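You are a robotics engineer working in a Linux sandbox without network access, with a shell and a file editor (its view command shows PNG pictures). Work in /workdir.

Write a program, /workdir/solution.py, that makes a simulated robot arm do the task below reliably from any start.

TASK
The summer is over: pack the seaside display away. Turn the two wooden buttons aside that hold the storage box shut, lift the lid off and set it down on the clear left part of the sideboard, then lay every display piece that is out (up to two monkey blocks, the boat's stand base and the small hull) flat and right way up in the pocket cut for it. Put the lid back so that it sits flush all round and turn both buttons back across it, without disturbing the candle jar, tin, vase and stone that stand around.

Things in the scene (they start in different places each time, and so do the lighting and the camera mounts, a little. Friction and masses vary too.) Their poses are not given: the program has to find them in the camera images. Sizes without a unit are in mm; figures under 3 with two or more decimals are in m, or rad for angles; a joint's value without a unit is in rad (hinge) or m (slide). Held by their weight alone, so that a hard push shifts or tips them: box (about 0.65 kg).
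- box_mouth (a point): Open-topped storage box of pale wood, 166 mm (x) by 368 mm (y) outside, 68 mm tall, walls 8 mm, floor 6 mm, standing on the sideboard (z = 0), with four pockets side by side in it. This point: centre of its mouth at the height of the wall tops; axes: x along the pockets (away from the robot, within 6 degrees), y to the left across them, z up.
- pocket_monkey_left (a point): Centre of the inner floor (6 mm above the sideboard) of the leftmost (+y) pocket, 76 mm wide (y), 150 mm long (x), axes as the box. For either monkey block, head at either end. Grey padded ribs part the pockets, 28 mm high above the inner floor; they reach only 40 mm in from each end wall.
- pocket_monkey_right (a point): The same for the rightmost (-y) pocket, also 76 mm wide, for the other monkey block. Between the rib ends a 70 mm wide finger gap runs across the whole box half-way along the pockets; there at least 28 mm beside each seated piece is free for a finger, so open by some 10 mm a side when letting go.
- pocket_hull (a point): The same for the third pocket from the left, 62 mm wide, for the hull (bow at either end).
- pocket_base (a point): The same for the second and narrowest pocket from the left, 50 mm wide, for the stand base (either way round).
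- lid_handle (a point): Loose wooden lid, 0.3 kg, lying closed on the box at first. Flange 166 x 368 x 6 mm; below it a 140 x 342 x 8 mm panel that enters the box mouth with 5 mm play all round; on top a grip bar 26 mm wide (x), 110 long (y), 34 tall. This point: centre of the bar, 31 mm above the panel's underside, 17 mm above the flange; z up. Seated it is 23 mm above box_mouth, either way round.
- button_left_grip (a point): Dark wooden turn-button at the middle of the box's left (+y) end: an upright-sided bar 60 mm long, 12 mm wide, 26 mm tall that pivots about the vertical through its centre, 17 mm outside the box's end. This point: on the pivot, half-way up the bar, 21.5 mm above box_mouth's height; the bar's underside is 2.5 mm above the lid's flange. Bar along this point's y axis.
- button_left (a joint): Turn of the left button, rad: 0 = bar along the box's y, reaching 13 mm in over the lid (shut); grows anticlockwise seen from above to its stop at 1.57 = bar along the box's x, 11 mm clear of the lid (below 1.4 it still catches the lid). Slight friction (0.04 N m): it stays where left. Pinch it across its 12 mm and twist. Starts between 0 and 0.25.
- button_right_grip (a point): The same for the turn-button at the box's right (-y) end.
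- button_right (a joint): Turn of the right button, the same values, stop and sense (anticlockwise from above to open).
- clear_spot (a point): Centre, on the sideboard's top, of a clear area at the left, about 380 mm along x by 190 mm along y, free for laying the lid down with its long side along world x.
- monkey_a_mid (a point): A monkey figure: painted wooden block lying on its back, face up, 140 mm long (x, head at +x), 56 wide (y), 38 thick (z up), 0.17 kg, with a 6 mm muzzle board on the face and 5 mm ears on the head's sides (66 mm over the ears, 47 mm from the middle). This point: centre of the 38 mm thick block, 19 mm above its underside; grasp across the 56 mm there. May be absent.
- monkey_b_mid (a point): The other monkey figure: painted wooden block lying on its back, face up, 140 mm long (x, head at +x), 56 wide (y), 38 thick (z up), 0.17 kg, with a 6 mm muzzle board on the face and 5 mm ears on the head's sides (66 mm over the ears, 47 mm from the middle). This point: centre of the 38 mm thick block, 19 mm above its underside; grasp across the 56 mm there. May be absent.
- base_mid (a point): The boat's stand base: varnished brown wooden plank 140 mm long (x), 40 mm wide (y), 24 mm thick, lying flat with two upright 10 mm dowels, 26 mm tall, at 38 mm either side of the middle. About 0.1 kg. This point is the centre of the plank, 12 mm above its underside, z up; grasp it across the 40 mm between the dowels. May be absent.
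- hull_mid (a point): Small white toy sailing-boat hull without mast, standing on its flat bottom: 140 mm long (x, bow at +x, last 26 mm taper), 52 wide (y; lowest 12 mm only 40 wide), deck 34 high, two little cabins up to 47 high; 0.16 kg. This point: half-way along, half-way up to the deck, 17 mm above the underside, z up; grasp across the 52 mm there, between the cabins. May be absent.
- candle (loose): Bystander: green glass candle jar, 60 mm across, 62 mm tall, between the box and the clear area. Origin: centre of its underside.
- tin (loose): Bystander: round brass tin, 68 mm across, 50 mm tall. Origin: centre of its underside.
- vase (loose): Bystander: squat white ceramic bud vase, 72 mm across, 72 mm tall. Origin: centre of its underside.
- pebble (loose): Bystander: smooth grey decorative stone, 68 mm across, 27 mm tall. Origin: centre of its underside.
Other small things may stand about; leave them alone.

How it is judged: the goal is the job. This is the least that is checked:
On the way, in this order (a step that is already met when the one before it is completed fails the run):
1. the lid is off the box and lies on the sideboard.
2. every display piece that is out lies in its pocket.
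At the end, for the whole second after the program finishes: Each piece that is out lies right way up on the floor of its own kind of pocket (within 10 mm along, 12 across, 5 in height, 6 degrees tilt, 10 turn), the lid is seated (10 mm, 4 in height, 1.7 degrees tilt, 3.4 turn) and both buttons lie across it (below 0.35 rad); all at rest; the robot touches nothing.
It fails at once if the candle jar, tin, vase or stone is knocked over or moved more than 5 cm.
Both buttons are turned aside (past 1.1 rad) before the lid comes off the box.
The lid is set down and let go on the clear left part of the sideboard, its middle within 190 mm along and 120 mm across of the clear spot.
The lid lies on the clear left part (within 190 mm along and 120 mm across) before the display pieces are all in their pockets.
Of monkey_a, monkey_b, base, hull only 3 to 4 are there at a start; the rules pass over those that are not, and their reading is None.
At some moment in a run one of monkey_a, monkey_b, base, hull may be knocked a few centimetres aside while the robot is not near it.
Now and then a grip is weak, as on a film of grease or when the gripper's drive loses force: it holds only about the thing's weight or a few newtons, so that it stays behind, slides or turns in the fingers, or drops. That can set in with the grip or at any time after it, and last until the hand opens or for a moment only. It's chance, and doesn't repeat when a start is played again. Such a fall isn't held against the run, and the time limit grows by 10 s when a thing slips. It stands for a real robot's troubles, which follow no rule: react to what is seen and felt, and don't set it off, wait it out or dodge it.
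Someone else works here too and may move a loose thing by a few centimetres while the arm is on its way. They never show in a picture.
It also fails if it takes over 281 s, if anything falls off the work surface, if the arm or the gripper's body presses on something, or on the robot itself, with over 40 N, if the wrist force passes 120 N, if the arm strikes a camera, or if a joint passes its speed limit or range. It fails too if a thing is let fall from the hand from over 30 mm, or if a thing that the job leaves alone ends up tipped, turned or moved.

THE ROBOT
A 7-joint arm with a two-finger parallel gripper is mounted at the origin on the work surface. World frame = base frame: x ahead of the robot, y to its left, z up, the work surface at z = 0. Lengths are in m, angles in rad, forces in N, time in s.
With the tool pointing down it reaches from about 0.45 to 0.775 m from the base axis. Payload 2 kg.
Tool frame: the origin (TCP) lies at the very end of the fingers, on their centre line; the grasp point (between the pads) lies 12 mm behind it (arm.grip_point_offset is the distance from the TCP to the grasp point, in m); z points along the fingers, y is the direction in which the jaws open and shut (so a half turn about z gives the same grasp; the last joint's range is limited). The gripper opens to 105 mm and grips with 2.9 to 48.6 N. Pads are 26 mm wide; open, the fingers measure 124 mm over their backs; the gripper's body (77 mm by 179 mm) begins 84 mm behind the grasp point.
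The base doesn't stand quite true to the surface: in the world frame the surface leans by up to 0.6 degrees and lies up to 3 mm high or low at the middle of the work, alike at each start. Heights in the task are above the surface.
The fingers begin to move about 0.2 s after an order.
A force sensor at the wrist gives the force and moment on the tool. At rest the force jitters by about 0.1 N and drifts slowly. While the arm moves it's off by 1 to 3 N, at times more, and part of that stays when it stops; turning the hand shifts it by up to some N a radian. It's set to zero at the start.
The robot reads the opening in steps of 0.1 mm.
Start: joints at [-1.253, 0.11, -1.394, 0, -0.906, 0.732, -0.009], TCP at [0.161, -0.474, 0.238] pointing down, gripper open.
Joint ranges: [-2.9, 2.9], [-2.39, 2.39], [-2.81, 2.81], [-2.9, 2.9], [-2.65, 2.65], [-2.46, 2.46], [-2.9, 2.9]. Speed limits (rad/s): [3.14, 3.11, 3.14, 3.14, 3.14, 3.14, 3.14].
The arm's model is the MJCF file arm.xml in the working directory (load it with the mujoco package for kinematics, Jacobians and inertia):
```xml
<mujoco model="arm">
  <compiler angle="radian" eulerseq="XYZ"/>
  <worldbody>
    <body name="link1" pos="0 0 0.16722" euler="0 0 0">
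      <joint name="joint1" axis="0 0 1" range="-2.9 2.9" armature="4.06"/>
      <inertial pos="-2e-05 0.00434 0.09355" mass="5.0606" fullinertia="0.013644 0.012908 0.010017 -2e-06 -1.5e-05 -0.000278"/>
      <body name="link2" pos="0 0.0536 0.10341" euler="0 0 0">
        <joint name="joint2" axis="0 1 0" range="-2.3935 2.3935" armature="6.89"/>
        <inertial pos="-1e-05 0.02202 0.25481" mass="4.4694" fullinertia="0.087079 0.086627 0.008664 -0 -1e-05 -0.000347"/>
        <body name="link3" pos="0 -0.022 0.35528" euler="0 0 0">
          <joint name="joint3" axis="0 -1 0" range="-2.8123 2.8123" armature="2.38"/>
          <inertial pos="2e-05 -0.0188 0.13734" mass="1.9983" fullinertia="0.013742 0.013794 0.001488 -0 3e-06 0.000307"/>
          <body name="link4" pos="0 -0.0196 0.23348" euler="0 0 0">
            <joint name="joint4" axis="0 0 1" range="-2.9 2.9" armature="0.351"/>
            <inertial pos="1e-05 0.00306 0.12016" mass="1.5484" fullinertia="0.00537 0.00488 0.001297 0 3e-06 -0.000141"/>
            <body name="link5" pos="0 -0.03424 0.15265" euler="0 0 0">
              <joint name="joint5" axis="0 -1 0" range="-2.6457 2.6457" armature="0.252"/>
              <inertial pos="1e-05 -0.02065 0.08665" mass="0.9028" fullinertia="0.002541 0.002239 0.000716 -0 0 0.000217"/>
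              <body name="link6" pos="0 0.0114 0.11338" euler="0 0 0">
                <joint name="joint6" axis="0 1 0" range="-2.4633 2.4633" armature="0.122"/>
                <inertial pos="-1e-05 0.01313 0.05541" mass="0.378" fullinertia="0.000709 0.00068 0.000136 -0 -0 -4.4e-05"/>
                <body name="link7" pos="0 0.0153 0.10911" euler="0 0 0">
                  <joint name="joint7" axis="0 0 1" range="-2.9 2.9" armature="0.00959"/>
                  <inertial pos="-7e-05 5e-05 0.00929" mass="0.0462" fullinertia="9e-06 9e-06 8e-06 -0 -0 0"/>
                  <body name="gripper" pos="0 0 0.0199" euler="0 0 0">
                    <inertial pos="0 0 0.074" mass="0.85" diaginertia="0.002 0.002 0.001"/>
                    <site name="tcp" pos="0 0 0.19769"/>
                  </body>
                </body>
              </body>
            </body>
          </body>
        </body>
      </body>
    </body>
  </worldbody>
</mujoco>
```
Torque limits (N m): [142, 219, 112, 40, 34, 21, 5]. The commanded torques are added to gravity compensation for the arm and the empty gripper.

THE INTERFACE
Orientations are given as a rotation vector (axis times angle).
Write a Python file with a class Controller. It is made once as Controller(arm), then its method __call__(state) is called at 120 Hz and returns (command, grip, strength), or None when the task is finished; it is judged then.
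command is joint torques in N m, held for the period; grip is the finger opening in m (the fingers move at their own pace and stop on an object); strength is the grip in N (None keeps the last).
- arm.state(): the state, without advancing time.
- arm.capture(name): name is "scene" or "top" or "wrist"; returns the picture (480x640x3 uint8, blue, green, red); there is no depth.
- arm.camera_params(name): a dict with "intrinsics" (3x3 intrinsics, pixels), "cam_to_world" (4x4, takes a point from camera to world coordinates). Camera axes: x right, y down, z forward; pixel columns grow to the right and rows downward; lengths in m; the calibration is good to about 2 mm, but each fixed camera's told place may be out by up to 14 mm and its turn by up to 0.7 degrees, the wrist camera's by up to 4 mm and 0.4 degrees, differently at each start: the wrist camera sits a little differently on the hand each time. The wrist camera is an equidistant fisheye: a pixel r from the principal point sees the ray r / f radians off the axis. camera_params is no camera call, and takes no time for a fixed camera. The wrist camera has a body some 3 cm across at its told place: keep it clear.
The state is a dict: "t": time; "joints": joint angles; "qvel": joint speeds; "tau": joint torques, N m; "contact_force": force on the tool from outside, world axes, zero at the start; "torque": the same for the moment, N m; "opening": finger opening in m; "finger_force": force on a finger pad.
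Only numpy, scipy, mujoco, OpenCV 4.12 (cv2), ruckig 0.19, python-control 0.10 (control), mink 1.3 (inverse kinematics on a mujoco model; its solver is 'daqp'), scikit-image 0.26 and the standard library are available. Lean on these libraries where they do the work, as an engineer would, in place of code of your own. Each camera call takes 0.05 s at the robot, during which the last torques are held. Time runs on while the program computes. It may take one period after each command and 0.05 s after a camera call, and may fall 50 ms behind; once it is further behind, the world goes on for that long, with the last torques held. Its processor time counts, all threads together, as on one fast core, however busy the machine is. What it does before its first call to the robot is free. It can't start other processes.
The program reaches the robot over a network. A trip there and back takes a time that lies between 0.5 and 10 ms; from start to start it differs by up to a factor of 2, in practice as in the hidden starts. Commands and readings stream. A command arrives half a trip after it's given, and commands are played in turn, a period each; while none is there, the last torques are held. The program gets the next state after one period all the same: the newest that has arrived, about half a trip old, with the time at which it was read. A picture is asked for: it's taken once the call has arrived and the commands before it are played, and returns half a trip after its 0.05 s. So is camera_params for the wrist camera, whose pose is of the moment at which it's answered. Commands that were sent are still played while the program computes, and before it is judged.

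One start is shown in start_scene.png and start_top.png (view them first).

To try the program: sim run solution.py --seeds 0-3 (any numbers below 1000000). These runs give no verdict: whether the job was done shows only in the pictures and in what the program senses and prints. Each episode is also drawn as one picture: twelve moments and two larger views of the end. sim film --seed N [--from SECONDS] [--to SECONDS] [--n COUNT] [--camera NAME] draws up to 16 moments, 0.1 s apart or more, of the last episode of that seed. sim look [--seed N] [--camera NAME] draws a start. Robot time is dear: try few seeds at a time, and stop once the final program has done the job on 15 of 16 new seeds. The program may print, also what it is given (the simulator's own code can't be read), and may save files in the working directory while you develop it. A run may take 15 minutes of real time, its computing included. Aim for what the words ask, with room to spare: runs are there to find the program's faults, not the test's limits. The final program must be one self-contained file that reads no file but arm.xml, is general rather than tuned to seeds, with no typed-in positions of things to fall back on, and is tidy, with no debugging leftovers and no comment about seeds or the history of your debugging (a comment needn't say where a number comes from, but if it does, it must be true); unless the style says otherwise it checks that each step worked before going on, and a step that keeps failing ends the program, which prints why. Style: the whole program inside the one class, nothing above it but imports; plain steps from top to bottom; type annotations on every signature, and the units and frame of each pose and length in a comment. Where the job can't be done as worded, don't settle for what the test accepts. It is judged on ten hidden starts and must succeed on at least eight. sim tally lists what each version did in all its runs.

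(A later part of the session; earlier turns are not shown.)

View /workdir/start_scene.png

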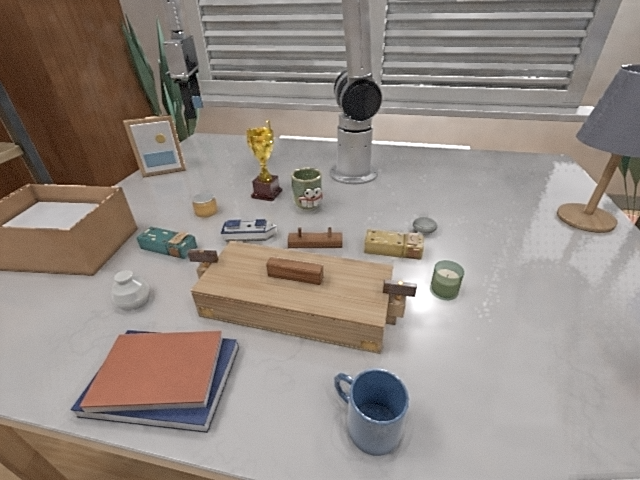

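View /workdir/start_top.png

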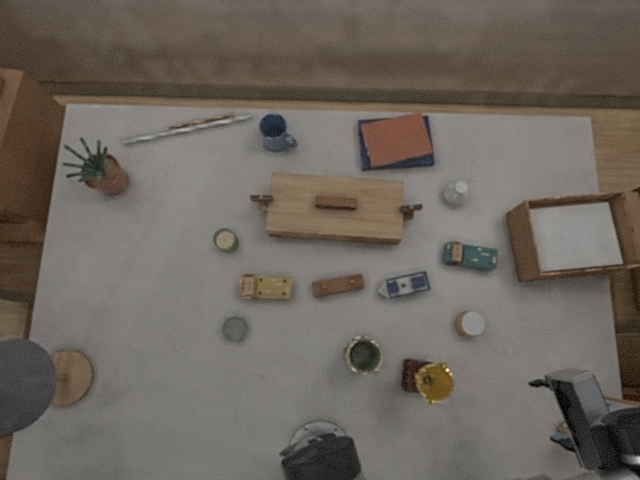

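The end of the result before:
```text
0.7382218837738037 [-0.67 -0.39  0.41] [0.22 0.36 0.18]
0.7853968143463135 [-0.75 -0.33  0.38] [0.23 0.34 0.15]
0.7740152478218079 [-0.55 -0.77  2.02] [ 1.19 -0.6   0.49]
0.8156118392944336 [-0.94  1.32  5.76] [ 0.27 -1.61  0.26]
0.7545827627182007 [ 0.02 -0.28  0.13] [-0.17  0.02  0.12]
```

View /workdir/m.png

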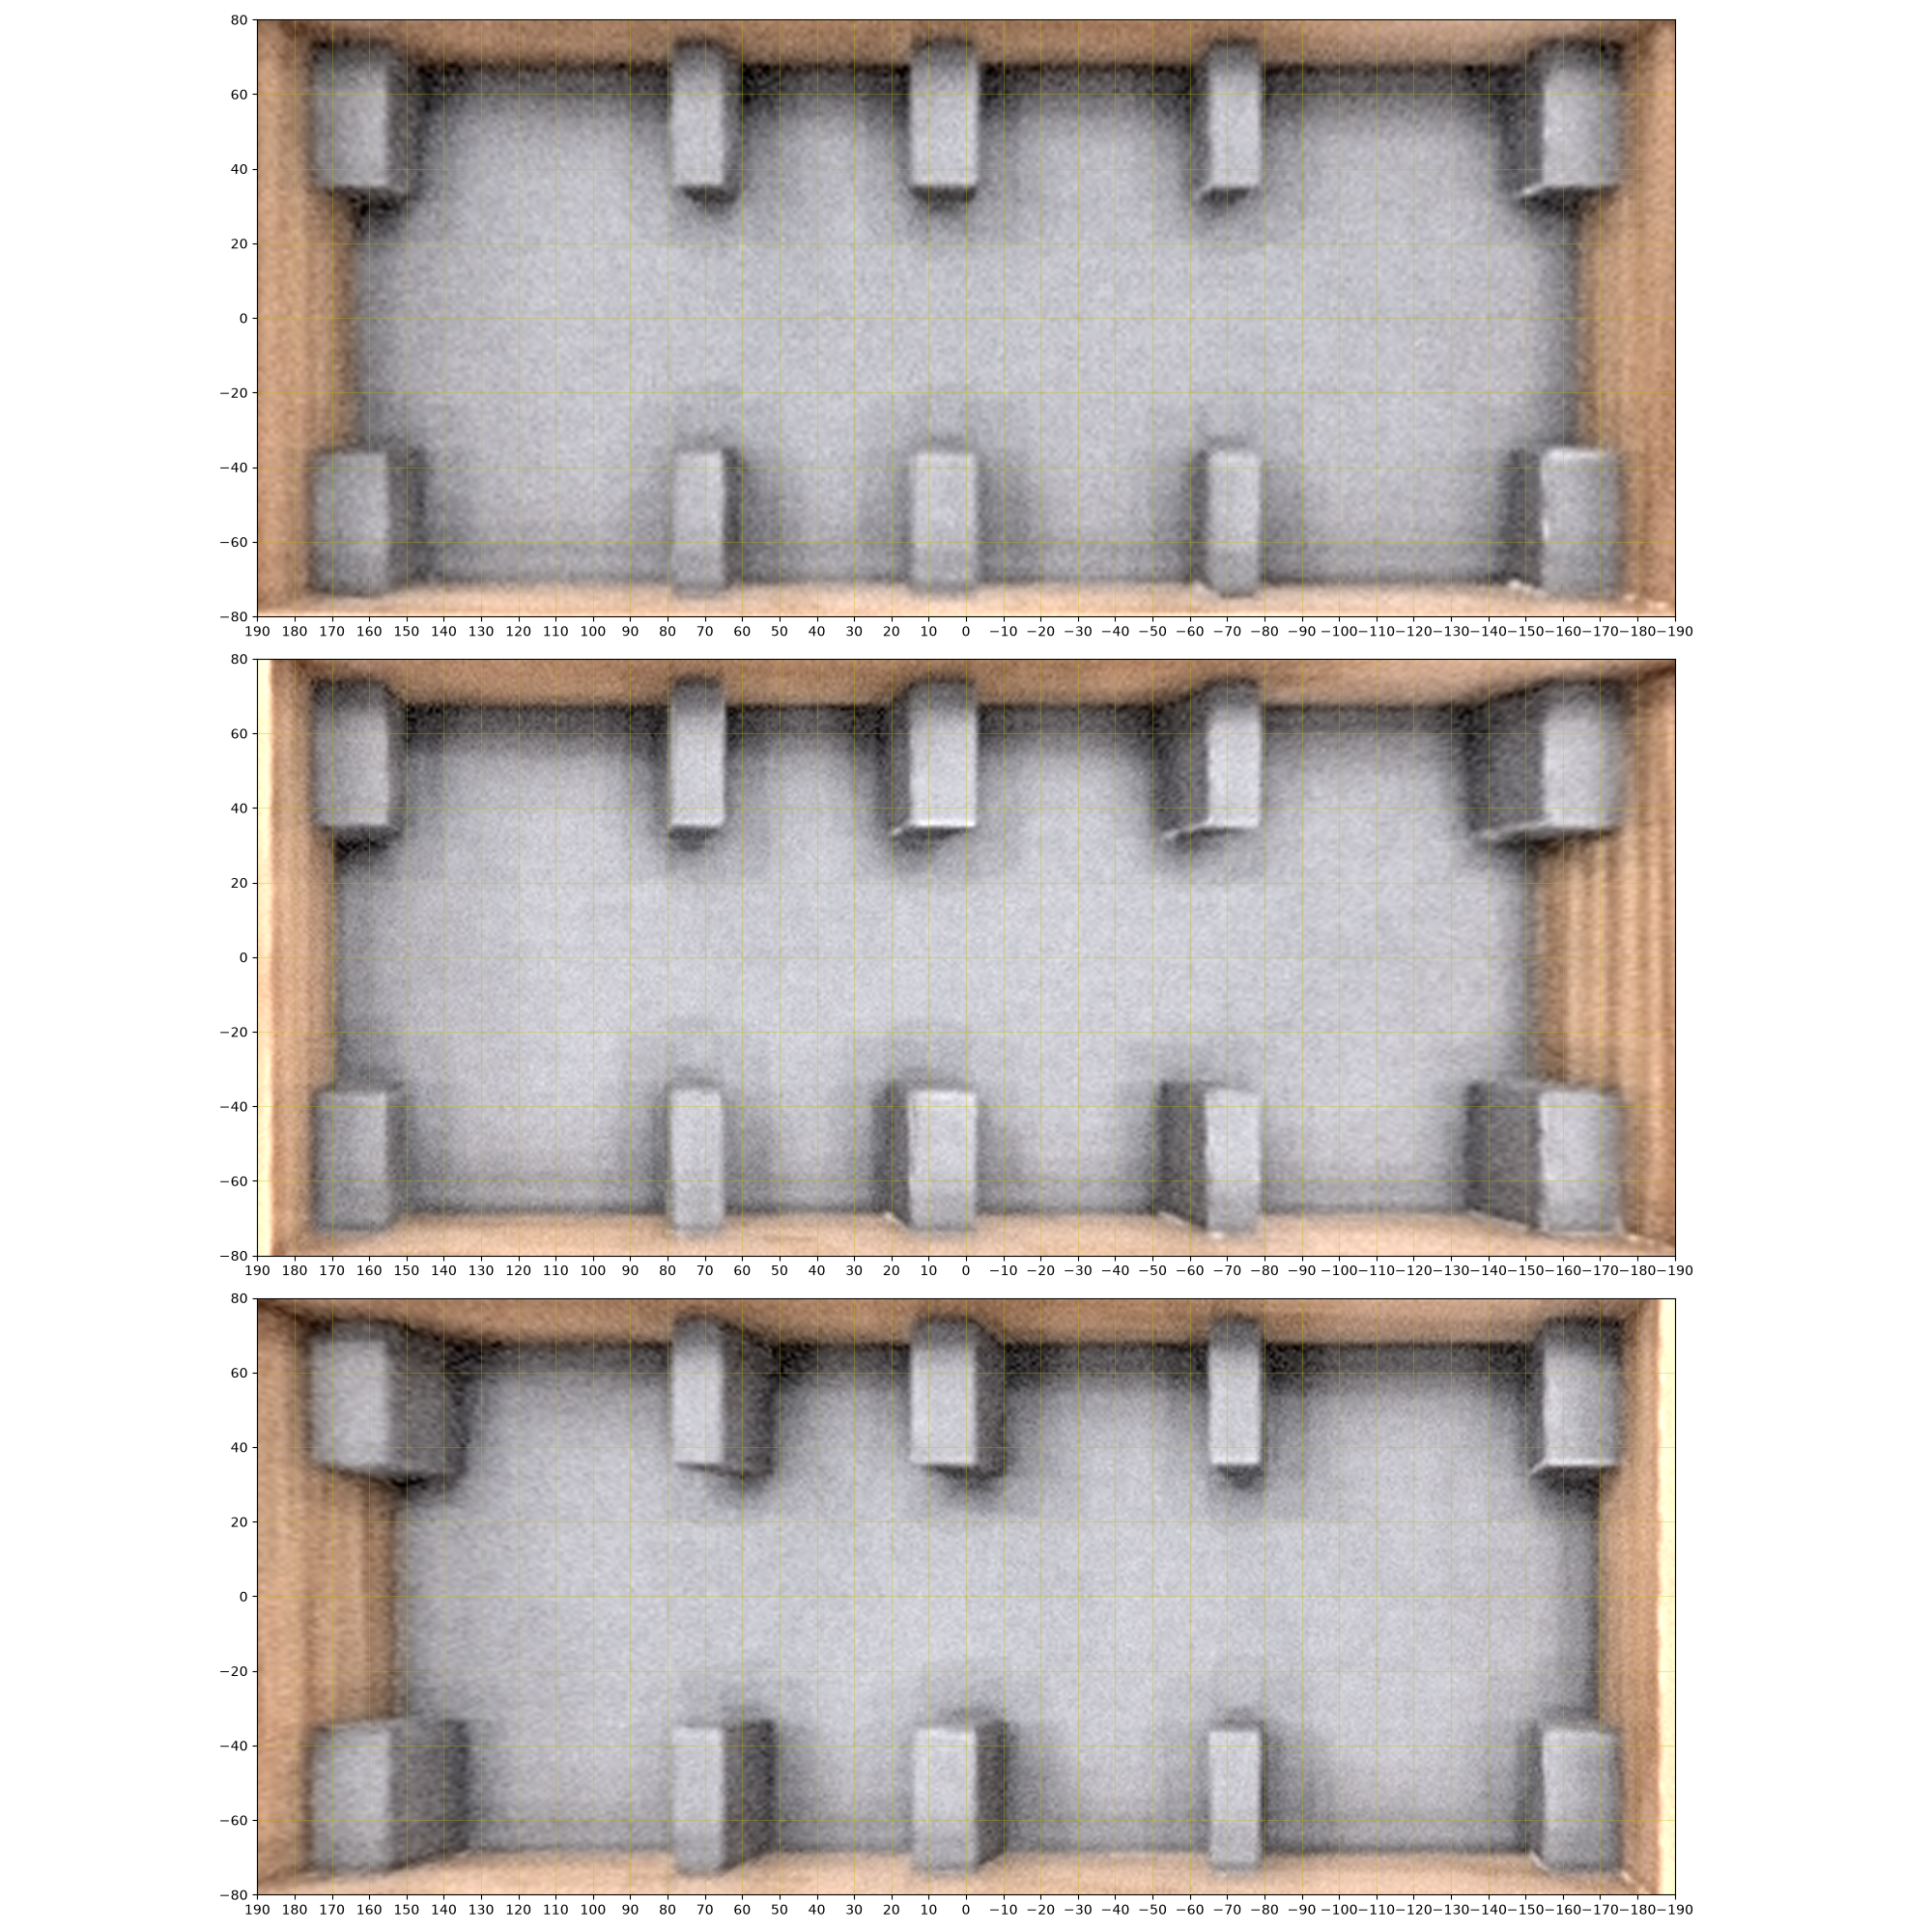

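```bash
cd /workdir; cat > dev/edit1.py <<'E'
s=open('solution.py').read()
def between(a,b,new):
    global s
    i=s.index(a); j=s.index(b,i); s=s[:i]+new+s[j:]
def rep(a,b):
    global s
    assert s.count(a)==1,(a,s.count(a)); s=s.replace(a,b)
between('    TRAVEL_HEIGHT =','    def note(','''    TRAVEL_HEIGHT = 0.14  # m above the sideboard: the empty TCP clears the lid's bar and the buttons
    POCKETS = {"left": 0.117, "base": 0.040, "hull": -0.034, "right": -0.117}  # m, box frame: centres' y
    BUTTONS = {"left": 0.201, "right": -0.201}  # m, box frame: pivots' y
    BUTTON_OPEN, BUTTON_SHUT = 1.53, 0.05  # rad, each a little short of the end of its travel

    # How far a pose may be off before an edge fit: x, y, z in m and three turns in rad, thing frame.
    FREE = (0.01, 0.01, 0.008, 0.08, 0.08, 0.08)
    FLAT = (0.01, 0.01, 0.0002, 0.0005, 0.0005, 0.05)
    PINCHED = (0.001, 0.001, 0.005, 0.005, 0.08, 0.01)

    # Bounds on hue (degrees), saturation and brightness, with the sideboard as white.
    PALETTE = {
        "wood": ((15, 43), (0.16, 0.7), (0.3, 9)),
        "brown": ((10, 30), (0.32, 0.8), (0.25, 9)),
        "dark": ((-9, 369), (0.1, 2), (-1, 0.68)),
        "yellow": ((37, 60), (0.25, 0.8), (0.3, 9)),
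        "teal": ((140, 203), (0.12, 2), (0.15, 9)),
        "blue": ((205, 255), (0.2, 2), (0.15, 9)),
        "white": ((-9, 369), (-1, 0.2), (0.4, 9)),
    }

    # ------------------------------------------------------------------ the job

    def job(self) -> Generator[None, None, None]:
        """The whole task, step by step."""
        top = yield from self.capture("top")
        yield from self.calibrate(top)
        self.lid.home = self.find_clear_spot(top)
        pieces = self.find_pieces(top)

        for side in ("right", "left"):
            yield from self.turn_button(side, self.BUTTON_OPEN)
        yield from self.transfer(self.lid, "sideboard")

        waiting = list(pieces)
        for _ in range(3):
            while waiting:
                piece = waiting.pop(self.next_piece(waiting))
                yield from self.transfer(piece, piece.pocket)
            waiting = yield from self.inspect_box(pieces)
            if not waiting:
                break
        else:
            raise RuntimeError("the pieces do not stay in their pockets")

        yield from self.transfer(self.lid, "box")
        for side in ("right", "left"):
            yield from self.turn_button(side, self.BUTTON_SHUT)

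    def calibrate(self, top: SimpleNamespace) -> Generator[None, None, None]:
        """Find the closed box, and on it the true poses of the wrist camera and the top camera."""
        seen, score, _ = self.detect(self.closed_box, [top], self.FLAT)  # box in the world, by the top camera
        if score < 0.4:
            raise RuntimeError("the box is not to be seen")
        self.box.pose = seen = self.alike(seen, np.eye(4))

        yield from self.move(self.pose(z=0.06) @ self.hand_goal())
        views = []
        for x, y, z, tilt, yaw in ((-0.09, 0, 0.26, 0, 0), (0, -0.06, 0.25, 0.3, np.pi / 2),
                                   (-0.06, 0.10, 0.15, 0, 0), (0, 0.06, 0.25, -0.3, -np.pi / 2)):
            # The TCP (m, box frame), the hand's tilt about the box's x and its turn about z (rad).
            yield from self.move(self.box.pose @ self.pose(x, y, z, rx=tilt) @ self.pose(rz=yaw))
            views.append((yield from self.capture()))
            if len(views) == 1:
                self.box.pose = self.alike(self.detect(self.closed_box, views, self.FLAT, seen)[0], seen)
        self.box.pose, quality, self.mount_error = self.fit(
            self.closed_box, views, self.box.pose, (0.01, 0.01, 0.004, 0.01, 0.01, 0.03),
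            mount_spread=(0.002, 0.002, 0.002, 0.004, 0.004, 0.004), reach=10)
        self.note("calibration", score, quality, self.mount_error, self.box.pose, seen)
        if quality < 0.5:
            raise RuntimeError("the wrist camera could not be calibrated on the box")
        self.lid.pose = self.target(self.lid, "box")
        top.pose = self.raised(self.box.pose, 0.0) @ np.linalg.inv(seen) @ top.pose

    def find_pieces(self, top: SimpleNamespace) -> list[SimpleNamespace]:
        """The pieces that are out, each with its rough pose and the pocket it goes in."""
        pieces = []
        for piece in self.pieces:
            pose, score = self.search(piece, [top])
            self.note(piece.name, score, pose)
            if score > 0.4:
                piece.pose = piece.home = self.raised(pose, 0.0)
                pieces.append(piece)
        if len(pieces) < 3:
            raise RuntimeError("fewer than three display pieces are to be seen")
        monkeys = [piece for piece in pieces if "monkey" in piece.name]
        across = [self.in_box(monkey.pose)[1, 3] for monkey in monkeys]  # m, box frame: y
        parting = np.mean(across) if len(monkeys) == 2 else 0.0  # m, box frame: y
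        for monkey, y in zip(monkeys, across):
            monkey.pocket = "left" if y > parting else "right"
        return pieces

    def next_piece(self, waiting: list[SimpleNamespace]) -> int:
        """Index of the piece whose way to its pocket passes over the fewest others."""
        across = np.array([self.in_box(piece.pose)[1, 3] for piece in waiting])  # m, box frame: y
        lanes = np.array([self.POCKETS[piece.pocket] for piece in waiting])  # m, box frame: y
        way = np.abs(across - lanes)
        passed = np.abs(across - (across + lanes)[:, None] / 2) < way[:, None] / 2 + 0.09
        return int(np.argmin(passed.sum(1) + way))

    def turn_button(self, side: str, wanted: float) -> Generator[None, None, None]:
        """Pinch a button and twist it until the camera sees it at the wanted turn (rad)."""
        turn = self.BUTTON_SHUT if wanted == self.BUTTON_OPEN else self.BUTTON_OPEN  # rad, last known
        for tries_left in range(5, -1, -1):
            pivot = self.box.pose @ self.pose(y=self.BUTTONS[side], z=0.0765, rz=-np.pi / 2)  # world, at turn 0
            yield from self.travel(pivot @ self.pose(rz=turn) @ self.pose(x=-0.085, z=0.085))
            view = yield from self.capture()
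            starts = np.array([pivot @ self.pose(rz=angle) for angle in np.linspace(0, 1.6, 33)])
            bar, _ = self.climb(self.button, [view], starts, (0.003, 0.003, 0, 0, 0, 0.05))
            bar, quality, _ = self.fit(self.button, [view], self.alike(bar, starts[16]), self.FLAT, reach=5)
            self.note("button", side, quality, np.linalg.inv(pivot) @ bar)
            if quality < 0.55:
                yield from self.locate_box(self.closed_box)
                continue
            turn = self.yaw(np.linalg.inv(pivot) @ bar)
            if abs(turn - wanted) < 0.08:
                return
            if not tries_left:
                break
            pinch = bar @ self.pose(z=0.008)  # hand in the world
            self.grip, self.strength = 0.034, 25.0
            yield from self.move(pinch @ self.pose(z=0.035), press=6.0)
            if (yield from self.move(pinch, speed=0.06, press=5.0)) and (yield from self.close(0.012)):
                yield from self.move(pinch @ self.pose(rz=wanted - turn))
                yield from self.settle()
                turn = wanted
            yield from self.open(0.030)
        raise RuntimeError(f"the {side} button will not turn")

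    def transfer(self, thing: SimpleNamespace, place: str) -> Generator[None, None, None]:
        """Bring a thing to a place ("sideboard", "box" or a pocket) and see that it lies there."""
        must_handle = place == "sideboard"  # the lid is to be set down there, not just to end up there
        for attempt in range(8):
            views = yield from self.locate(thing)
            if not must_handle and self.lies_at(thing, place):
                return
            if attempt < 7 and (yield from self.pick(thing, views, attempt)):
                if (yield from self.deliver(thing, place)):
                    must_handle = False
        raise RuntimeError(f"the {thing.name} could not be brought to its place")

    def inspect_box(self, pieces: list[SimpleNamespace]) -> Generator[None, None, list[SimpleNamespace]]:
        """Look into the box; returns the pieces that do not lie in their pockets."""
        view = yield from self.locate_box(self.box)
        astray = []
        for piece in pieces:
            piece.pose, quality, _ = self.fit(piece, [view], piece.pose, self.FREE, reach=3)
            self.note("inspect", piece.name, quality, self.in_box(piece.pose))
            if quality < 0.45 or not self.lies_at(piece, piece.pocket):
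                astray.append(piece)
        return astray

    # ------------------------------------------------------------------ handling one thing

    def locate(self, thing: SimpleNamespace) -> Generator[None, None, list[SimpleNamespace]]:
        """Update a thing's pose from pictures taken above its last known one; returns those pictures."""
        for attempt in range(4):
            yield from self.travel(self.lookout(thing))
            views = [(yield from self.capture())]
            pose, score, quality = self.detect(thing, views, self.FREE, thing.pose)
            self.note("locate", thing.name, score, quality, self.in_box(pose))
            whole = self.in_sight(thing, views[0], pose)
            if not (whole and score > 0.4 and quality > 0.65 and self.rests_flat(thing, pose)):
                if score > 0.4 and not whole and attempt < 2:
                    thing.pose = pose
                    continue
                # It lies askew or elsewhere: look from both sides, or from higher up if it is not in the picture.
                for x, y, z in ((0, 0.09, 0.04), (0, -0.09, 0.04)) if score > 0.25 else ((-0.02, 0, 0.15),):  # m, hand frame
                    yield from self.travel(self.lookout(thing) @ self.pose(x, y, z))
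                    views.insert(0, (yield from self.capture()))
                pose, score, quality = self.detect(thing, views, self.FREE, thing.pose, tumbled=True)
                self.note("tumbled", thing.name, score, quality, self.in_box(pose))
                if score > 0.25:
                    thing.pose = pose
                if len(views) < 3 or score < 0.3 or quality < 0.45:
                    continue
            thing.pose = self.levelled(thing, pose)
            return views
        raise RuntimeError(f"the {thing.name} is not to be found")

    def locate_box(self, shape: SimpleNamespace) -> Generator[None, None, SimpleNamespace]:
        """Update the pose of the box (open or closed shape) from a picture above it; returns the picture."""
        for _ in range(3):
            yield from self.travel(self.box.pose @ self.pose(x=-0.11, z=0.23))
            view = yield from self.capture()
            pose, quality, _ = self.fit(shape, [view], self.box.pose, self.FLAT)
            if quality < 0.6:
                pose, _, quality = self.detect(shape, [view], self.FLAT, self.box.pose)
            self.note("box", quality, self.in_box(pose))
            if quality > 0.5:
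                self.box.pose = self.raised(self.alike(pose, self.box.pose), 0.0)
                return view
        raise RuntimeError("the box is not to be found")

    def pick(self, thing: SimpleNamespace, views: list[SimpleNamespace], attempt: int) -> Generator[None, None, bool]:
        """Grasp a located thing across its middle, after a last look that it is still there."""
        if self.in_box(thing.pose)[2, 2] < 0.5:
            raise RuntimeError(f"the {thing.name} has fallen over")
        self.grip, self.strength = thing.width + (0.024, 0.024, 0.012)[attempt % 3], 35.0
        yield from self.travel(self.grasp(thing) @ self.pose(z=0.065))
        view = yield from self.capture()
        pose, _, _ = self.fit(thing, views + [view], thing.pose, self.FREE, reach=3)
        quality = self.edges_found(thing, [view], pose)
        self.note("pick", thing.name, quality, np.linalg.inv(thing.pose) @ pose)
        if quality < 0.45:
            return False
        thing.pose = self.levelled(thing, pose)
        grasp = self.grasp(thing)  # hand in the world
        if (yield from self.move(grasp @ self.pose(z=0.035), speed=0.15, press=6.0)):
            yield from self.move(grasp, speed=0.05, press=5.0)
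        if self.distance(self.hand(), grasp) < 0.008 and (yield from self.close(thing.width)):
            # The jaws centre the thing and square it up; its pitch and its place along them stay as they were.
            gripped = np.linalg.inv(self.hand()) @ thing.pose  # thing in the hand frame
            pitch = np.arctan2(gripped[0, 2], gripped[2, 2])
            thing.in_hand = self.alike(self.pose(x=gripped[0, 3], z=gripped[2, 3], ry=pitch), gripped)
            self.held = thing
            return True
        yield from self.open(thing.width + 0.016)
        return False

    def deliver(self, thing: SimpleNamespace, place: str) -> Generator[None, None, bool]:
        """Carry the held thing to its place and let go; False if it was lost or had to be put down elsewhere."""
        clear = 0.115 if thing is self.lid else 0.082  # m, its underside above the sideboard on the way
        origin = thing.pose  # thing in the world
        if thing is not self.lid and self.rests_flat(thing, origin) and self.in_box(origin)[0, 3] < -0.1:
            thing.home = origin
        lifted = yield from self.carry(self.pose(z=max(clear - self.height(origin), 0.04)) @ origin, speed=0.15)
        if not lifted or not (yield from self.check_hold(thing, slack=0.003)):
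            yield from self.put_down(thing, origin)
            return False

        # A piece is lined up in front of its pocket first, so that it crosses the wall end on.
        stops = (0.0,) if thing is self.lid or self.in_box(origin)[0, 3] > -0.1 else (-0.15, 0.0)  # m, box frame: x
        for x in stops:
            over = self.pose(*(x * self.box.pose[:3, 0])) @ self.raised(self.target(thing, place), clear)
            if not (yield from self.carry(over)) or not (yield from self.check_hold(thing, slack=0.012)):
                break
        else:
            goal = self.target(thing, place)  # thing in the world
            yield from self.carry(self.raised(goal, clear))
            if (yield from self.lower(thing, goal)):
                yield from self.let_go(thing, goal)
                return True

        if self.holding():
            yield from self.move(self.pose(z=clear + 0.03 - self.height(self.hand() @ thing.in_hand)) @ self.hand_goal())
            yield from self.carry(self.raised(self.reachable(thing, thing.home), clear + 0.03))
        yield from self.put_down(thing, self.reachable(thing, thing.home))
        if place != "sideboard":
            yield from self.locate_box(self.box)
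        return False

    def check_hold(self, thing: SimpleNamespace, slack: float) -> Generator[None, None, bool]:
        """See how the thing sits in the fingers; False if it is gone or has slid by more than `slack` (m).

        The same picture keeps the pose of the open box up to date.
        """
        view = yield from self.capture()
        expected = view.hand @ thing.in_hand  # thing in the world
        pose, quality, _ = self.fit(thing, [view], expected, self.PINCHED)
        slip = np.linalg.inv(expected) @ pose  # thing frame
        slid = abs(slip[2, 3]) + 0.07 * abs(slip[2, 0])  # m, at 70 mm from its middle
        self.note("hold", thing.name, quality, slip, self.state["opening"], self.state["finger_force"])
        if not self.holding() or quality < 0.45 or slid > slack + 0.004:
            return False
        if slid > 0.004:
            thing.in_hand = thing.in_hand @ slip
        if thing is not self.lid and self.distance(pose, self.box.pose) < 0.2:
            box, quality, _ = self.fit(self.box, [view], self.box.pose, self.FLAT, reach=5)
            self.note("  box", quality, self.in_box(box))
            if quality > 0.5:
                self.box.pose = self.raised(box, 0.0)
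        return True

    def lower(self, thing: SimpleNamespace, goal: np.ndarray) -> Generator[None, None, bool]:
        """Lower the held thing by feel; True if it comes down to the pose (world) it is meant to have."""
        if (yield from self.carry(self.pose(z=0.012) @ goal, speed=0.07, press=4.0)):
            yield from self.carry(self.pose(z=-0.004) @ goal, speed=0.015, press=3.0)
        short = self.height(self.hand() @ thing.in_hand) - self.height(goal)  # m
        self.note("down", short)
        return self.holding() and short < (0.005 if thing is self.lid else 0.02)

    def put_down(self, thing: SimpleNamespace, spot: np.ndarray) -> Generator[None, None, None]:
        """Get a badly held thing out of the hand at a pose (world) below it, ready for a fresh grasp."""
        if self.holding() and not (yield from self.lower(thing, spot)):
            self.strength = 3.0  # a light pinch lets it swing flat as it goes down
            yield from self.wait(0.4)
            yield from self.carry(spot, speed=0.03, press=6.0)
        yield from self.let_go(thing, self.raised(self.hand() @ thing.in_hand, 0.0))

    def let_go(self, thing: SimpleNamespace, pose: np.ndarray) -> Generator[None, None, None]:
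        """Open the fingers and note the pose (world) at which to look for the thing."""
        self.held, thing.pose, self.strength = None, pose, 25.0
        yield from self.open(thing.width + 0.018)

    def holding(self) -> bool:
        """Whether the fingers are still kept apart by the thing they took."""
        return self.held is not None and self.state["opening"] > self.held.width - 0.006

    # ------------------------------------------------------------------ where things go

    def target(self, thing: SimpleNamespace, place: str) -> np.ndarray:
        """Pose in the world that a thing is to have at a place."""
        if place == "sideboard":
            goal = self.lid.home
        elif place == "box":
            goal = self.box.pose @ self.pose(z=0.060, rz=np.pi / 2)
        else:
            goal = self.box.pose @ self.pose(y=self.POCKETS[place], z=0.006)
        return self.reachable(thing, goal) if self.held else goal

    def reachable(self, thing: SimpleNamespace, pose: np.ndarray) -> np.ndarray:
        """A held thing's pose (world), turned end for end if that keeps the last joint nearer mid-range."""
        outward = (pose @ np.linalg.inv(thing.in_hand))[:2, 0] @ pose[:2, 3]
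        return pose if outward > 0 else pose @ self.pose(rz=np.pi)

    def lies_at(self, thing: SimpleNamespace, place: str) -> bool:
        """Whether the thing's last seen pose is the one it is to have at a place."""
        error = np.linalg.inv(self.alike(self.target(thing, place), thing.pose)) @ thing.pose  # frame of the goal
        errors = [*error[:3, 3], np.arccos(min(error[2, 2], 1.0)), self.yaw(error)]
        limits = {"sideboard": (0.06, 0.04, 0.006, 0.05, 0.4), "box": (0.008, 0.008, 0.003, 0.018, 0.04)}
        return bool((np.abs(errors) < limits.get(place, (0.008, 0.010, 0.006, 0.08, 0.14))).all())  # 3 x m, 2 x rad

    def grasp(self, thing: SimpleNamespace) -> np.ndarray:
        """Hand pose in the world for gripping a thing: camera over its foot end if the last joint allows."""
        centre = thing.pose @ self.pose(x=thing.grip_at[0], z=thing.grip_at[1] + 0.012)  # grasp point, world
        pitch = np.arcsin(-centre[2, 0])
        pose = centre @ self.pose(ry=np.clip(pitch, -0.5, 0.5) - pitch) @ self.pose(z=-0.012)
        bearing = np.arctan2(pose[1, 3], pose[0, 3])
        return pose @ self.pose(rz=np.pi) if np.cos(self.yaw(pose) - bearing) < 0.75 else pose

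    def lookout(self, thing: SimpleNamespace) -> np.ndarray:
        """Hand pose in the world from which the wrist camera sees all of a thing."""
        above = self.raised(self.grasp(thing), self.height(thing.pose) + 0.2)
        if thing is self.lid:  # it only fits across the picture
            above = above @ self.pose(z=0.02, rz=np.pi / 2)
            above = self.alike(above, self.pose(rz=np.arctan2(above[1, 3], above[0, 3])))
        return above @ self.pose(x=-0.105)

    def rests_flat(self, thing: SimpleNamespace, pose: np.ndarray) -> bool:
        """Whether a pose (world) is level and at a height where the thing can rest."""
        local = self.in_box(pose)
        return local[2, 2] > np.cos(thing.level) and np.abs(local[2, 3] - np.array(thing.rests)).min() < 0.006

    def levelled(self, thing: SimpleNamespace, pose: np.ndarray) -> np.ndarray:
        """The pose (world), put exactly on the sideboard or the box if it rests flat there."""
        if not self.rests_flat(thing, pose):
            return pose
        on_box = (np.abs(self.in_box(pose)[:2, 3]) < (0.083, 0.184)).all()
        return self.raised(pose, thing.rests[-1] if on_box else 0.0)

    def raised(self, pose: np.ndarray, height: float) -> np.ndarray:
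        """The pose (world) made level and moved to a height (m) above the sideboard."""
        local = self.in_box(pose)
        return self.box.pose @ self.pose(*local[:2, 3], height, rz=self.yaw(local))

    def height(self, pose: np.ndarray) -> float:
        """Height (m) of a pose's (world) origin above the sideboard."""
        return float(self.in_box(pose)[2, 3])

    def in_box(self, pose: np.ndarray) -> np.ndarray:
        """A pose in the world, given in the box frame."""
        return np.linalg.inv(self.box.pose) @ pose

''')
between('    FREE = (0.01, 0.01, 0.008, 0.08, 0.08, 0.08)\n    FIXED','    def capture','')
i=s.rindex('    PALETTE = {'); j=s.index('    @staticmethod',i); s=s[:i]+s[j:]
between('    def search(','    def match_edges','''    def climb(self, thing: SimpleNamespace, views: list[SimpleNamespace], poses: np.ndarray,
              spread: tuple[float, ...]) -> tuple[np.ndarray, float]:
        """Improve the best of many guessed poses (world) by shrinking random steps (m, rad; thing frame)."""
        scores = self.agreement(thing, views, poses)
        for stage, survivors in enumerate((50, 40, 30, 20, 15, 10, 8, 6, 4, 4, 3, 3)):
            best = poses[np.argsort(-scores)[:survivors]]
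            steps = self.random.normal(size=(len(best), 16, 6)) * spread * 0.8 ** stage
            steps[:, 0] = 0
            trials = best[:, None] @ self.poses(steps.reshape(-1, 6)).reshape(-1, 16, 4, 4)
            scores = self.agreement(thing, views, trials.reshape(-1, 4, 4)).reshape(-1, 16)
            poses, scores = trials[np.arange(len(best)), scores.argmax(1)], scores.max(1)
        return poses[scores.argmax()], float(scores.max())

    def search(self, thing: SimpleNamespace, views: list[SimpleNamespace], around: np.ndarray | None = None,
               tumbled: bool = False) -> tuple[np.ndarray, float]:
        """Rough pose (world) of a thing by its colours, near a pose (world) if one is given, and its score."""
        ground = np.eye(4) if self.box.pose is None else self.box.pose  # the sideboard in the world
        view, count = views[0], 4000 if tumbled else 1500
        rays = self.rays(view, np.argwhere(view.colours[thing.colours[0], :view.rows] > 0.5)[:, ::-1])
        lifts = self.random.choice(thing.rests, len(rays)) + tumbled * self.random.uniform(0, 0.05, len(rays))  # m
        drop = ground[2, 3] + lifts + 0.7 * thing.height - view.pose[2, 3]  # m, from the camera
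        spots = view.pose[:3, 3] + rays * (drop / rays[:, 2])[:, None]  # m, world: where its main colour shows
        reach = np.hypot(spots[:, 0], spots[:, 1])
        keep = (reach > 0.32) & (reach < 0.82) & (spots[:, 0] > 0.2)
        if around is not None:
            keep &= np.linalg.norm(spots[:, :2] - around[:2, 3], axis=1) < 0.25
        if thing.name == "base":  # the lid's bar looks just like it
            keep &= (np.abs((spots - self.lid.pose[:3, 3]) @ self.lid.pose[:3, :2]) > (0.16, 0.08)).any(1)
        if keep.sum() < 10:
            return ground, 0.0

        chosen = self.random.choice(np.flatnonzero(keep), count)
        turns = np.zeros((count, 3))  # rad: yaw, pitch, roll
        turns[:, 0] = self.random.uniform(-np.pi, np.pi, count)
        if tumbled:
            turns[:, 1:] = self.random.normal(0, 0.3, (count, 2))
            turns[:, 2] += self.random.choice((0, 0, 0, 0, -0.5, 0.5, 1), count) * np.pi
        poses = np.tile(np.eye(4), (count, 1, 1))
        poses[:, :3, :3] = ground[:3, :3] @ Rotation.from_euler("ZYX", turns).as_matrix()
        anchors = self.random.choice(thing.points[(thing.colours == thing.colours[0]) & (thing.weights > 0)], count)
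        anchors[:, 2] = 0.7 * thing.height  # m, thing frame: the point of it that is taken to lie at the spot
        poses[:, :3, 3] = spots[chosen] - np.einsum("pij,pj->pi", poses[:, :3, :3], anchors)
        return self.climb(thing, views, poses, (0.015, 0.01, 0.008 * tumbled, 0.15 * tumbled, 0.15 * tumbled, 0.15))

    def detect(self, thing: SimpleNamespace, views: list[SimpleNamespace], spread: tuple[float, ...],
               around: np.ndarray | None = None, tumbled: bool = False) -> tuple[np.ndarray, float, float]:
        """Search for a thing and fit it either way round: pose (world), colour score, share of edges found."""
        rough, score = self.search(thing, views, around, tumbled)
        if score < 0.2:
            return rough, score, 0.0
        middle = (thing.blocks[:, 0, 0].min() + thing.blocks[:, 0, 1].max()) / 2  # m, thing frame: x
        fits = [self.fit(thing, views, start, spread, reach=5)[:2]
                for start in (rough, rough @ self.pose(x=2 * middle, rz=np.pi))]
        poses, qualities = np.array([pose for pose, _ in fits]), np.array([quality for _, quality in fits])
        best = np.argmax(qualities + self.agreement(thing, views, poses))
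        return poses[best], score, float(qualities[best])

    def in_sight(self, thing: SimpleNamespace, view: SimpleNamespace, pose: np.ndarray) -> bool:
        """Whether all of a thing at a pose (world) lies in the open part of a picture."""
        relative = np.linalg.inv(view.pose) @ pose  # thing in the camera frame
        pixels = self.project(view, thing.edges[:, 0] @ relative[:3, :3].T + relative[:3, 3])
        return bool(((pixels > 4) & (pixels < (635, view.rows))).all())

    def edges_found(self, thing: SimpleNamespace, views: list[SimpleNamespace], pose: np.ndarray) -> float:
        """Share of a thing's outline that the pictures show where a pose (world) puts it."""
        matches = [self.match_edges(thing, view, np.linalg.inv(view.pose) @ pose, 1.5) for view in views]
        found = np.concatenate([match.weights * (np.abs(match.offsets) < 1.8) for match in matches])
        return float(found.sum() / max(len(found), 15))

''')
rep('''        faces = np.einsum("nfc,nc->nf", thing.edges[:, 2:], sight) * view.focal / distance[:, None] ** 2  # px wide
        keep = (faces.max(1) > 0) & ((faces.min(1) < 0) | (faces.min(1) > 4))
''','''        keep = np.einsum("nfc,nc->nf", thing.edges[:, 2:], sight).prod(1) < 0  # one face shows, the other does not
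''')
rep("(2 * side_b - 1) * size[c] * axes[b], (2 * side_c - 1) * size[b] * axes[c]])","(2 * side_b - 1) * axes[b], (2 * side_c - 1) * axes[c]])")
between('        scale = np.array(spread + mount_spread)','        def residuals','''        scale = np.array(spread + mount_spread)
        to_cameras = [np.linalg.inv(view.pose) for view in views]
        pivot = self.pose(x=thing.grip_at[0], z=thing.grip_at[1] + 0.012)  # thing frame: it turns about its grasp point
        before, after = start @ pivot, np.linalg.inv(pivot)

        def relatives(guess: np.ndarray) -> list[np.ndarray]:
            steps = self.poses((guess * scale).reshape(-1, 6))
            correction = np.linalg.inv(steps[1]) if mount_spread else np.eye(4)
            return [correction @ to_camera @ before @ steps[0] @ after for to_camera in to_cameras]

''')
between('        matches = [self.match_edges(thing, view, pose, 1.5) for view, pose in zip(views, relatives(guess))]','    def find_clear_spot','''        steps = self.poses((guess * scale).reshape(-1, 6))
        pose, correction = before @ steps[0] @ after, steps[1] if mount_spread else np.eye(4)
        corrected = [SimpleNamespace(**vars(view) | {"pose": view.pose @ correction}) for view in views]
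        return pose, self.edges_found(thing, corrected, pose), correction

''')
rep("0.5 * guess])","guess])")
rep('''    def model(self, name: str, blocks: list[tuple], width: float = 0.0,
              grip_at: tuple[float, float] = (0.0, 0.0)) -> SimpleNamespace:''','''    def model(self, name: str, blocks: list[tuple], width: float = 0.0, grip_at: tuple[float, float] = (0.0, 0.0),
              rests: tuple[float, ...] = (0.0,), level: float = 0.09) -> SimpleNamespace:''')
rep("colour=colours[0], height=high[2], width=width, grip_at=grip_at, pose=None)","height=high[2], width=width, grip_at=grip_at, rests=rests, level=level, pocket=name,\n                               pose=None, home=None, in_hand=None)")
rep('''            if arrived and (push[2] > press or np.linalg.norm(push) > 20.0):
''','''            lost = self.held is not None and not self.holding()
            if arrived and (push[2] > press or np.linalg.norm(push) > 20.0 or lost):
''')
rep('''    def travel(self''','''    def carry(self, pose: np.ndarray, speed: float = 0.3, press: float = 8.0) -> Generator[None, None, bool]:
        """Move the held thing straight to a pose (world); False if it is stopped or lost."""
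        return (yield from self.move(pose @ np.linalg.inv(self.held.in_hand), speed, press))

    def travel(self''')
between('        # Blocks are in mm','        self.random =','''        # Blocks are in mm, each in its thing's frame; rounded tops are drawn a little low.
        self.lid = self.model("lid", [(-184, 184, -83, 83, 8, 14, "wood"), (-55, 55, -13, 13, 14, 46, "wood")],
                              0.026, (0.0, 0.022), rests=(0.0, 0.060), level=0.018)
        self.closed_box = self.model("box", [(-83, 83, -184, 184, 0, 74, "wood"), (-13, 13, -55, 55, 74, 106, "wood")])
        self.box = self.model("box", [
            (-83, -75, -184, 184, 0, 68, "wood"), (75, 83, -184, 184, 0, 68, "wood"), (-75, 75, -184, -176, 0, 68, "wood"),
            (-75, 75, 176, 184, 0, 68, "wood"), (-75, 75, -176, 176, 0, 6, "white")])
        self.button = self.model("button", [(-30, 30, -6, 6, 0, 25, "dark")])
        floors = (0.0, 0.006)  # m above the sideboard: itself and the box's floor
        self.pieces = [self.model(f"{paint} monkey", [(-70, 70, -28, 28, 0, 35, paint), (30, 56, -24, 24, 35, 43, "wood")],
                                  0.056, (0.001, 0.013), floors) for paint in ("teal", "yellow")]
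        self.pieces.append(self.model("base", [
            (-70, 70, -20, 20, 0, 24, "brown"), (-43, -33, -5, 5, 24, 50, "brown"), (33, 43, -5, 5, 24, 50, "brown")],
            0.040, (0.0, 0.005), floors))
        self.pieces.append(self.model("hull", [
            (-70, 44, -26, 26, 30, 34, "blue"), (-66, 40, -22, 22, 34, 34.4, "white"), (-70, 44, -25, 25, 12, 30, "white"),
            (-60, -22, -15, 15, 34, 47, "blue"), (17, 43, -15, 15, 34, 44, "blue")], 0.052, (-0.005, 0.012), floors))
''')
rep("        self.clear_spot = None  # pose in the world for the lid while the box is open\n","")
open('solution.py','w').write(s)
E
python dev/edit1.py && cat solution.py dev/wrap.py > dev/run.py && sim run dev/run.py --seeds 0; cat data/r_949_979.txt
```

```text
seed 0: ran (132.09 s, 5.49 s of it while the program computed)
  peaks (forces smoothed over 0.04 s; joint_speed as a share of its limit): {'wrist_N': 72.83, 'joint_speed': 0.62}; upsets: ['monkey_a knocked at 58.2 s']
  printed:
    gave up at 131 s: the box is not to be found
    949_979
seed 0 drawn, picture: /workdir/pics/film_8_0.png
1 run
8.7 #4 calibration 0.572 0.912 [-1.4 -1.4 0.7|0.1 0.3 0.0] [652.8 -38.7 -2.3|-0.2 0.1 -5.3] [660.4 -39.2 0.0|0.0 0.0 -6.1]
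8.7 #4 clear 0.440 0.450 0.055
8.7 #4 teal monkey 0.887 [442.3 149.7 -2.3|-0.1 0.2 74.5]
8.7 #4 yellow monkey 0.880 [554.3 -394.1 -2.3|-0.1 0.2 91.6]
8.7 #4 base 0.908 [439.5 -36.2 -2.3|-0.2 -0.1 -104.4]
8.7 #4 hull 0.564 [432.4 -222.2 3.6|-0.1 0.2 89.0]
10.4 #5 button right 0.912 [-0.3 -0.9 -0.0|-0.0 0.0 13.5]
12.6 #5 closed 0.012 24.997
16.0 #6 button right 0.934 [-0.2 0.8 -0.0|-0.0 0.0 87.7]
18.3 #7 button left 0.942 [-0.2 0.6 -0.0|-0.0 0.0 7.1]
20.5 #7 closed 0.012 24.973
23.9 #8 button left 0.489 [3.2 -0.3 0.0|-0.0 0.0 98.1]
25.3 #9 box 0.978 [-0.3 0.4 0.2|-0.0 -0.0 0.1]
26.6 #10 button left 0.480 [3.7 0.3 0.0|-0.0 0.0 97.6]
28.0 #11 box 0.978 [-0.1 -0.0 0.1|-0.0 -0.0 0.0]
29.3 #12 button left 1.000 [0.2 0.8 -0.0|-0.0 0.0 87.9]
30.6 #13 locate lid 0.966 0.976 [0.0 0.1 60.3|-0.0 -0.0 -90.0]
32.6 #14 pick lid 0.946 [0.0 0.2 0.1|0.3 -0.0 -0.1]
34.6 #14 closed 0.026 34.997
35.4 #15 hold lid 0.948 [1.2 0.2 -0.2|0.2 0.1 0.1] 0.026 34.997
37.6 #16 hold lid 0.943 [1.2 0.3 0.1|-0.0 -0.1 0.2] 0.026 34.997
40.3 #16 down -0.000
43.2 #17 locate lid 1.000 0.936 [-257.0 466.5 2.1|-0.2 0.0 5.4]
46.4 #18 locate teal monkey 0.989 0.975 [-227.7 167.9 -3.1|0.6 0.2 78.4]
48.3 #19 pick teal monkey 0.667 [0.1 0.5 -3.2|1.2 -0.2 -0.2]
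50.3 #19 closed 0.056 34.997
51.3 #20 hold teal monkey 0.613 [1.3 0.2 -0.0|-0.0 -1.7 0.0] 0.056 34.997
53.2 #21 hold teal monkey 0.581 [1.4 0.4 0.5|-0.0 -2.1 0.1] 0.056 34.997
54.3 #22 hold teal monkey 1.000 [0.0 0.2 1.6|-0.0 0.1 0.0] 0.056 34.997
54.3 #22   box 0.850 [0.5 -0.8 0.0|-0.0 -0.0 0.1]
56.5 #22 down -0.000
58.7 #23 locate teal monkey 0.999 1.000 [-11.9 117.4 7.7|0.2 -0.3 -178.5]
60.5 #24 pick teal monkey 1.000 [0.2 0.3 2.4|0.4 -0.2 -0.3]
62.5 #24 closed 0.056 34.994
63.5 #25 hold teal monkey 0.968 [0.3 0.2 1.5|-0.0 -0.2 0.0] 0.056 34.994
63.5 #25   box 0.863 [-4.8 0.4 0.0|-0.0 -0.0 1.4]
64.0 #26 hold teal monkey 1.000 [0.1 0.1 1.3|-0.0 0.1 -0.0] 0.056 34.994
64.0 #26   box 0.833 [0.3 -0.1 0.0|-0.0 -0.0 0.1]
66.1 #26 down -0.000
68.3 #27 locate teal monkey 0.992 1.000 [-0.6 117.0 9.1|-1.2 -0.4 -180.0]
70.1 #28 locate base 1.000 1.000 [-208.5 -11.5 -2.5|-1.0 -0.6 80.0]
73.8 #29 pick base 1.000 [-0.0 0.3 -2.4|-0.3 1.0 -0.1]
75.8 #29 closed 0.040 34.999
76.8 #30 hold base 1.000 [0.6 0.4 -2.2|-0.0 0.0 0.1] 0.040 34.999
78.7 #31 hold base 0.963 [0.2 0.3 -2.5|-0.0 0.9 0.1] 0.040 34.999
78.7 #31   box 0.916 [-0.2 0.5 0.3|-0.0 0.0 -0.0]
79.8 #32 hold base 1.000 [-0.1 -0.0 0.2|-0.0 0.2 -0.1] 0.040 34.999
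79.8 #32   box 0.964 [0.0 -0.4 0.1|-0.0 -0.0 -0.1]
82.0 #32 down -0.000
84.2 #33 locate base 0.865 0.986 [-3.3 40.0 15.0|-0.4 4.4 0.3]
86.4 #35 tumbled base 0.870 0.953 [0.0 41.8 8.9|5.3 -0.2 -0.1]
88.9 #36 pick base 1.000 [-0.3 0.0 -0.5|0.5 1.0 -0.2]
90.9 #36 closed 0.041 34.510
91.8 #37 hold base 1.000 [0.2 0.4 -1.0|-0.0 -1.4 0.0] 0.041 34.402
91.8 #37   box 0.962 [-0.4 -0.0 0.1|0.0 0.0 0.1]
92.6 #38 hold base 1.000 [0.2 0.6 -2.6|-0.0 -0.0 -0.0] 0.041 34.402
92.6 #38   box 0.953 [0.2 -0.1 0.1|-0.0 -0.0 -0.0]
94.5 #38 down 0.004
96.6 #39 locate base 0.864 0.967 [-2.6 39.9 16.2|-5.8 0.6 -179.2]
98.9 #41 tumbled base 0.879 0.932 [0.1 40.6 8.8|0.5 3.2 -179.6]
101.4 #42 locate hull 0.735 0.964 [-204.6 -196.6 0.3|-0.5 0.3 89.6]
103.2 #43 pick hull 0.891 [0.7 0.4 0.9|0.3 -0.5 -0.3]
105.2 #43 closed 0.052 35.000
106.2 #44 hold hull 0.853 [0.4 0.4 2.4|-0.0 -1.6 0.1] 0.052 35.000
108.0 #45 hold hull 0.853 [0.1 -0.0 0.5|0.0 -0.1 0.0] 0.052 35.000
108.0 #45   box 0.852 [-0.1 0.4 0.1|-0.0 0.0 0.0]
109.1 #46 hold hull 0.855 [-1.2 0.1 0.4|0.0 0.2 0.1] 0.052 35.000
109.1 #46   box 0.956 [-0.2 -0.6 -0.0|0.0 0.0 0.1]
111.1 #46 down 0.003
113.2 #47 locate hull 0.739 0.999 [-0.3 -33.3 9.7|-2.1 -0.1 -179.8]
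115.1 #48 locate yellow monkey 0.979 0.943 [-75.8 -357.9 -0.6|0.9 0.4 95.2]
116.8 #49 pick yellow monkey 0.974 [0.2 0.6 0.2|1.4 0.0 -0.3]
118.8 #49 closed 0.056 34.999
119.8 #50 hold yellow monkey 1.000 [0.8 0.4 0.5|-0.0 -0.7 0.0] 0.056 34.999
121.5 #51 hold yellow monkey 1.000 [1.0 0.2 1.1|-0.0 -0.4 0.0] 0.056 35.000
121.5 #51   box 0.314 [-2.9 -0.1 -0.0|-0.0 0.0 -1.4]
122.2 #51 down 0.046
126.8 #51 down -0.000
129.8 #52 box 0.130 [-48.8 -122.1 0.2|-0.0 -0.0 5.3]
130.2 #53 box 0.143 [-48.8 -122.4 0.1|0.0 0.0 -174.6]
130.6 #54 box 0.136 [-48.6 -122.5 -0.2|-0.0 -0.0 5.5]
```

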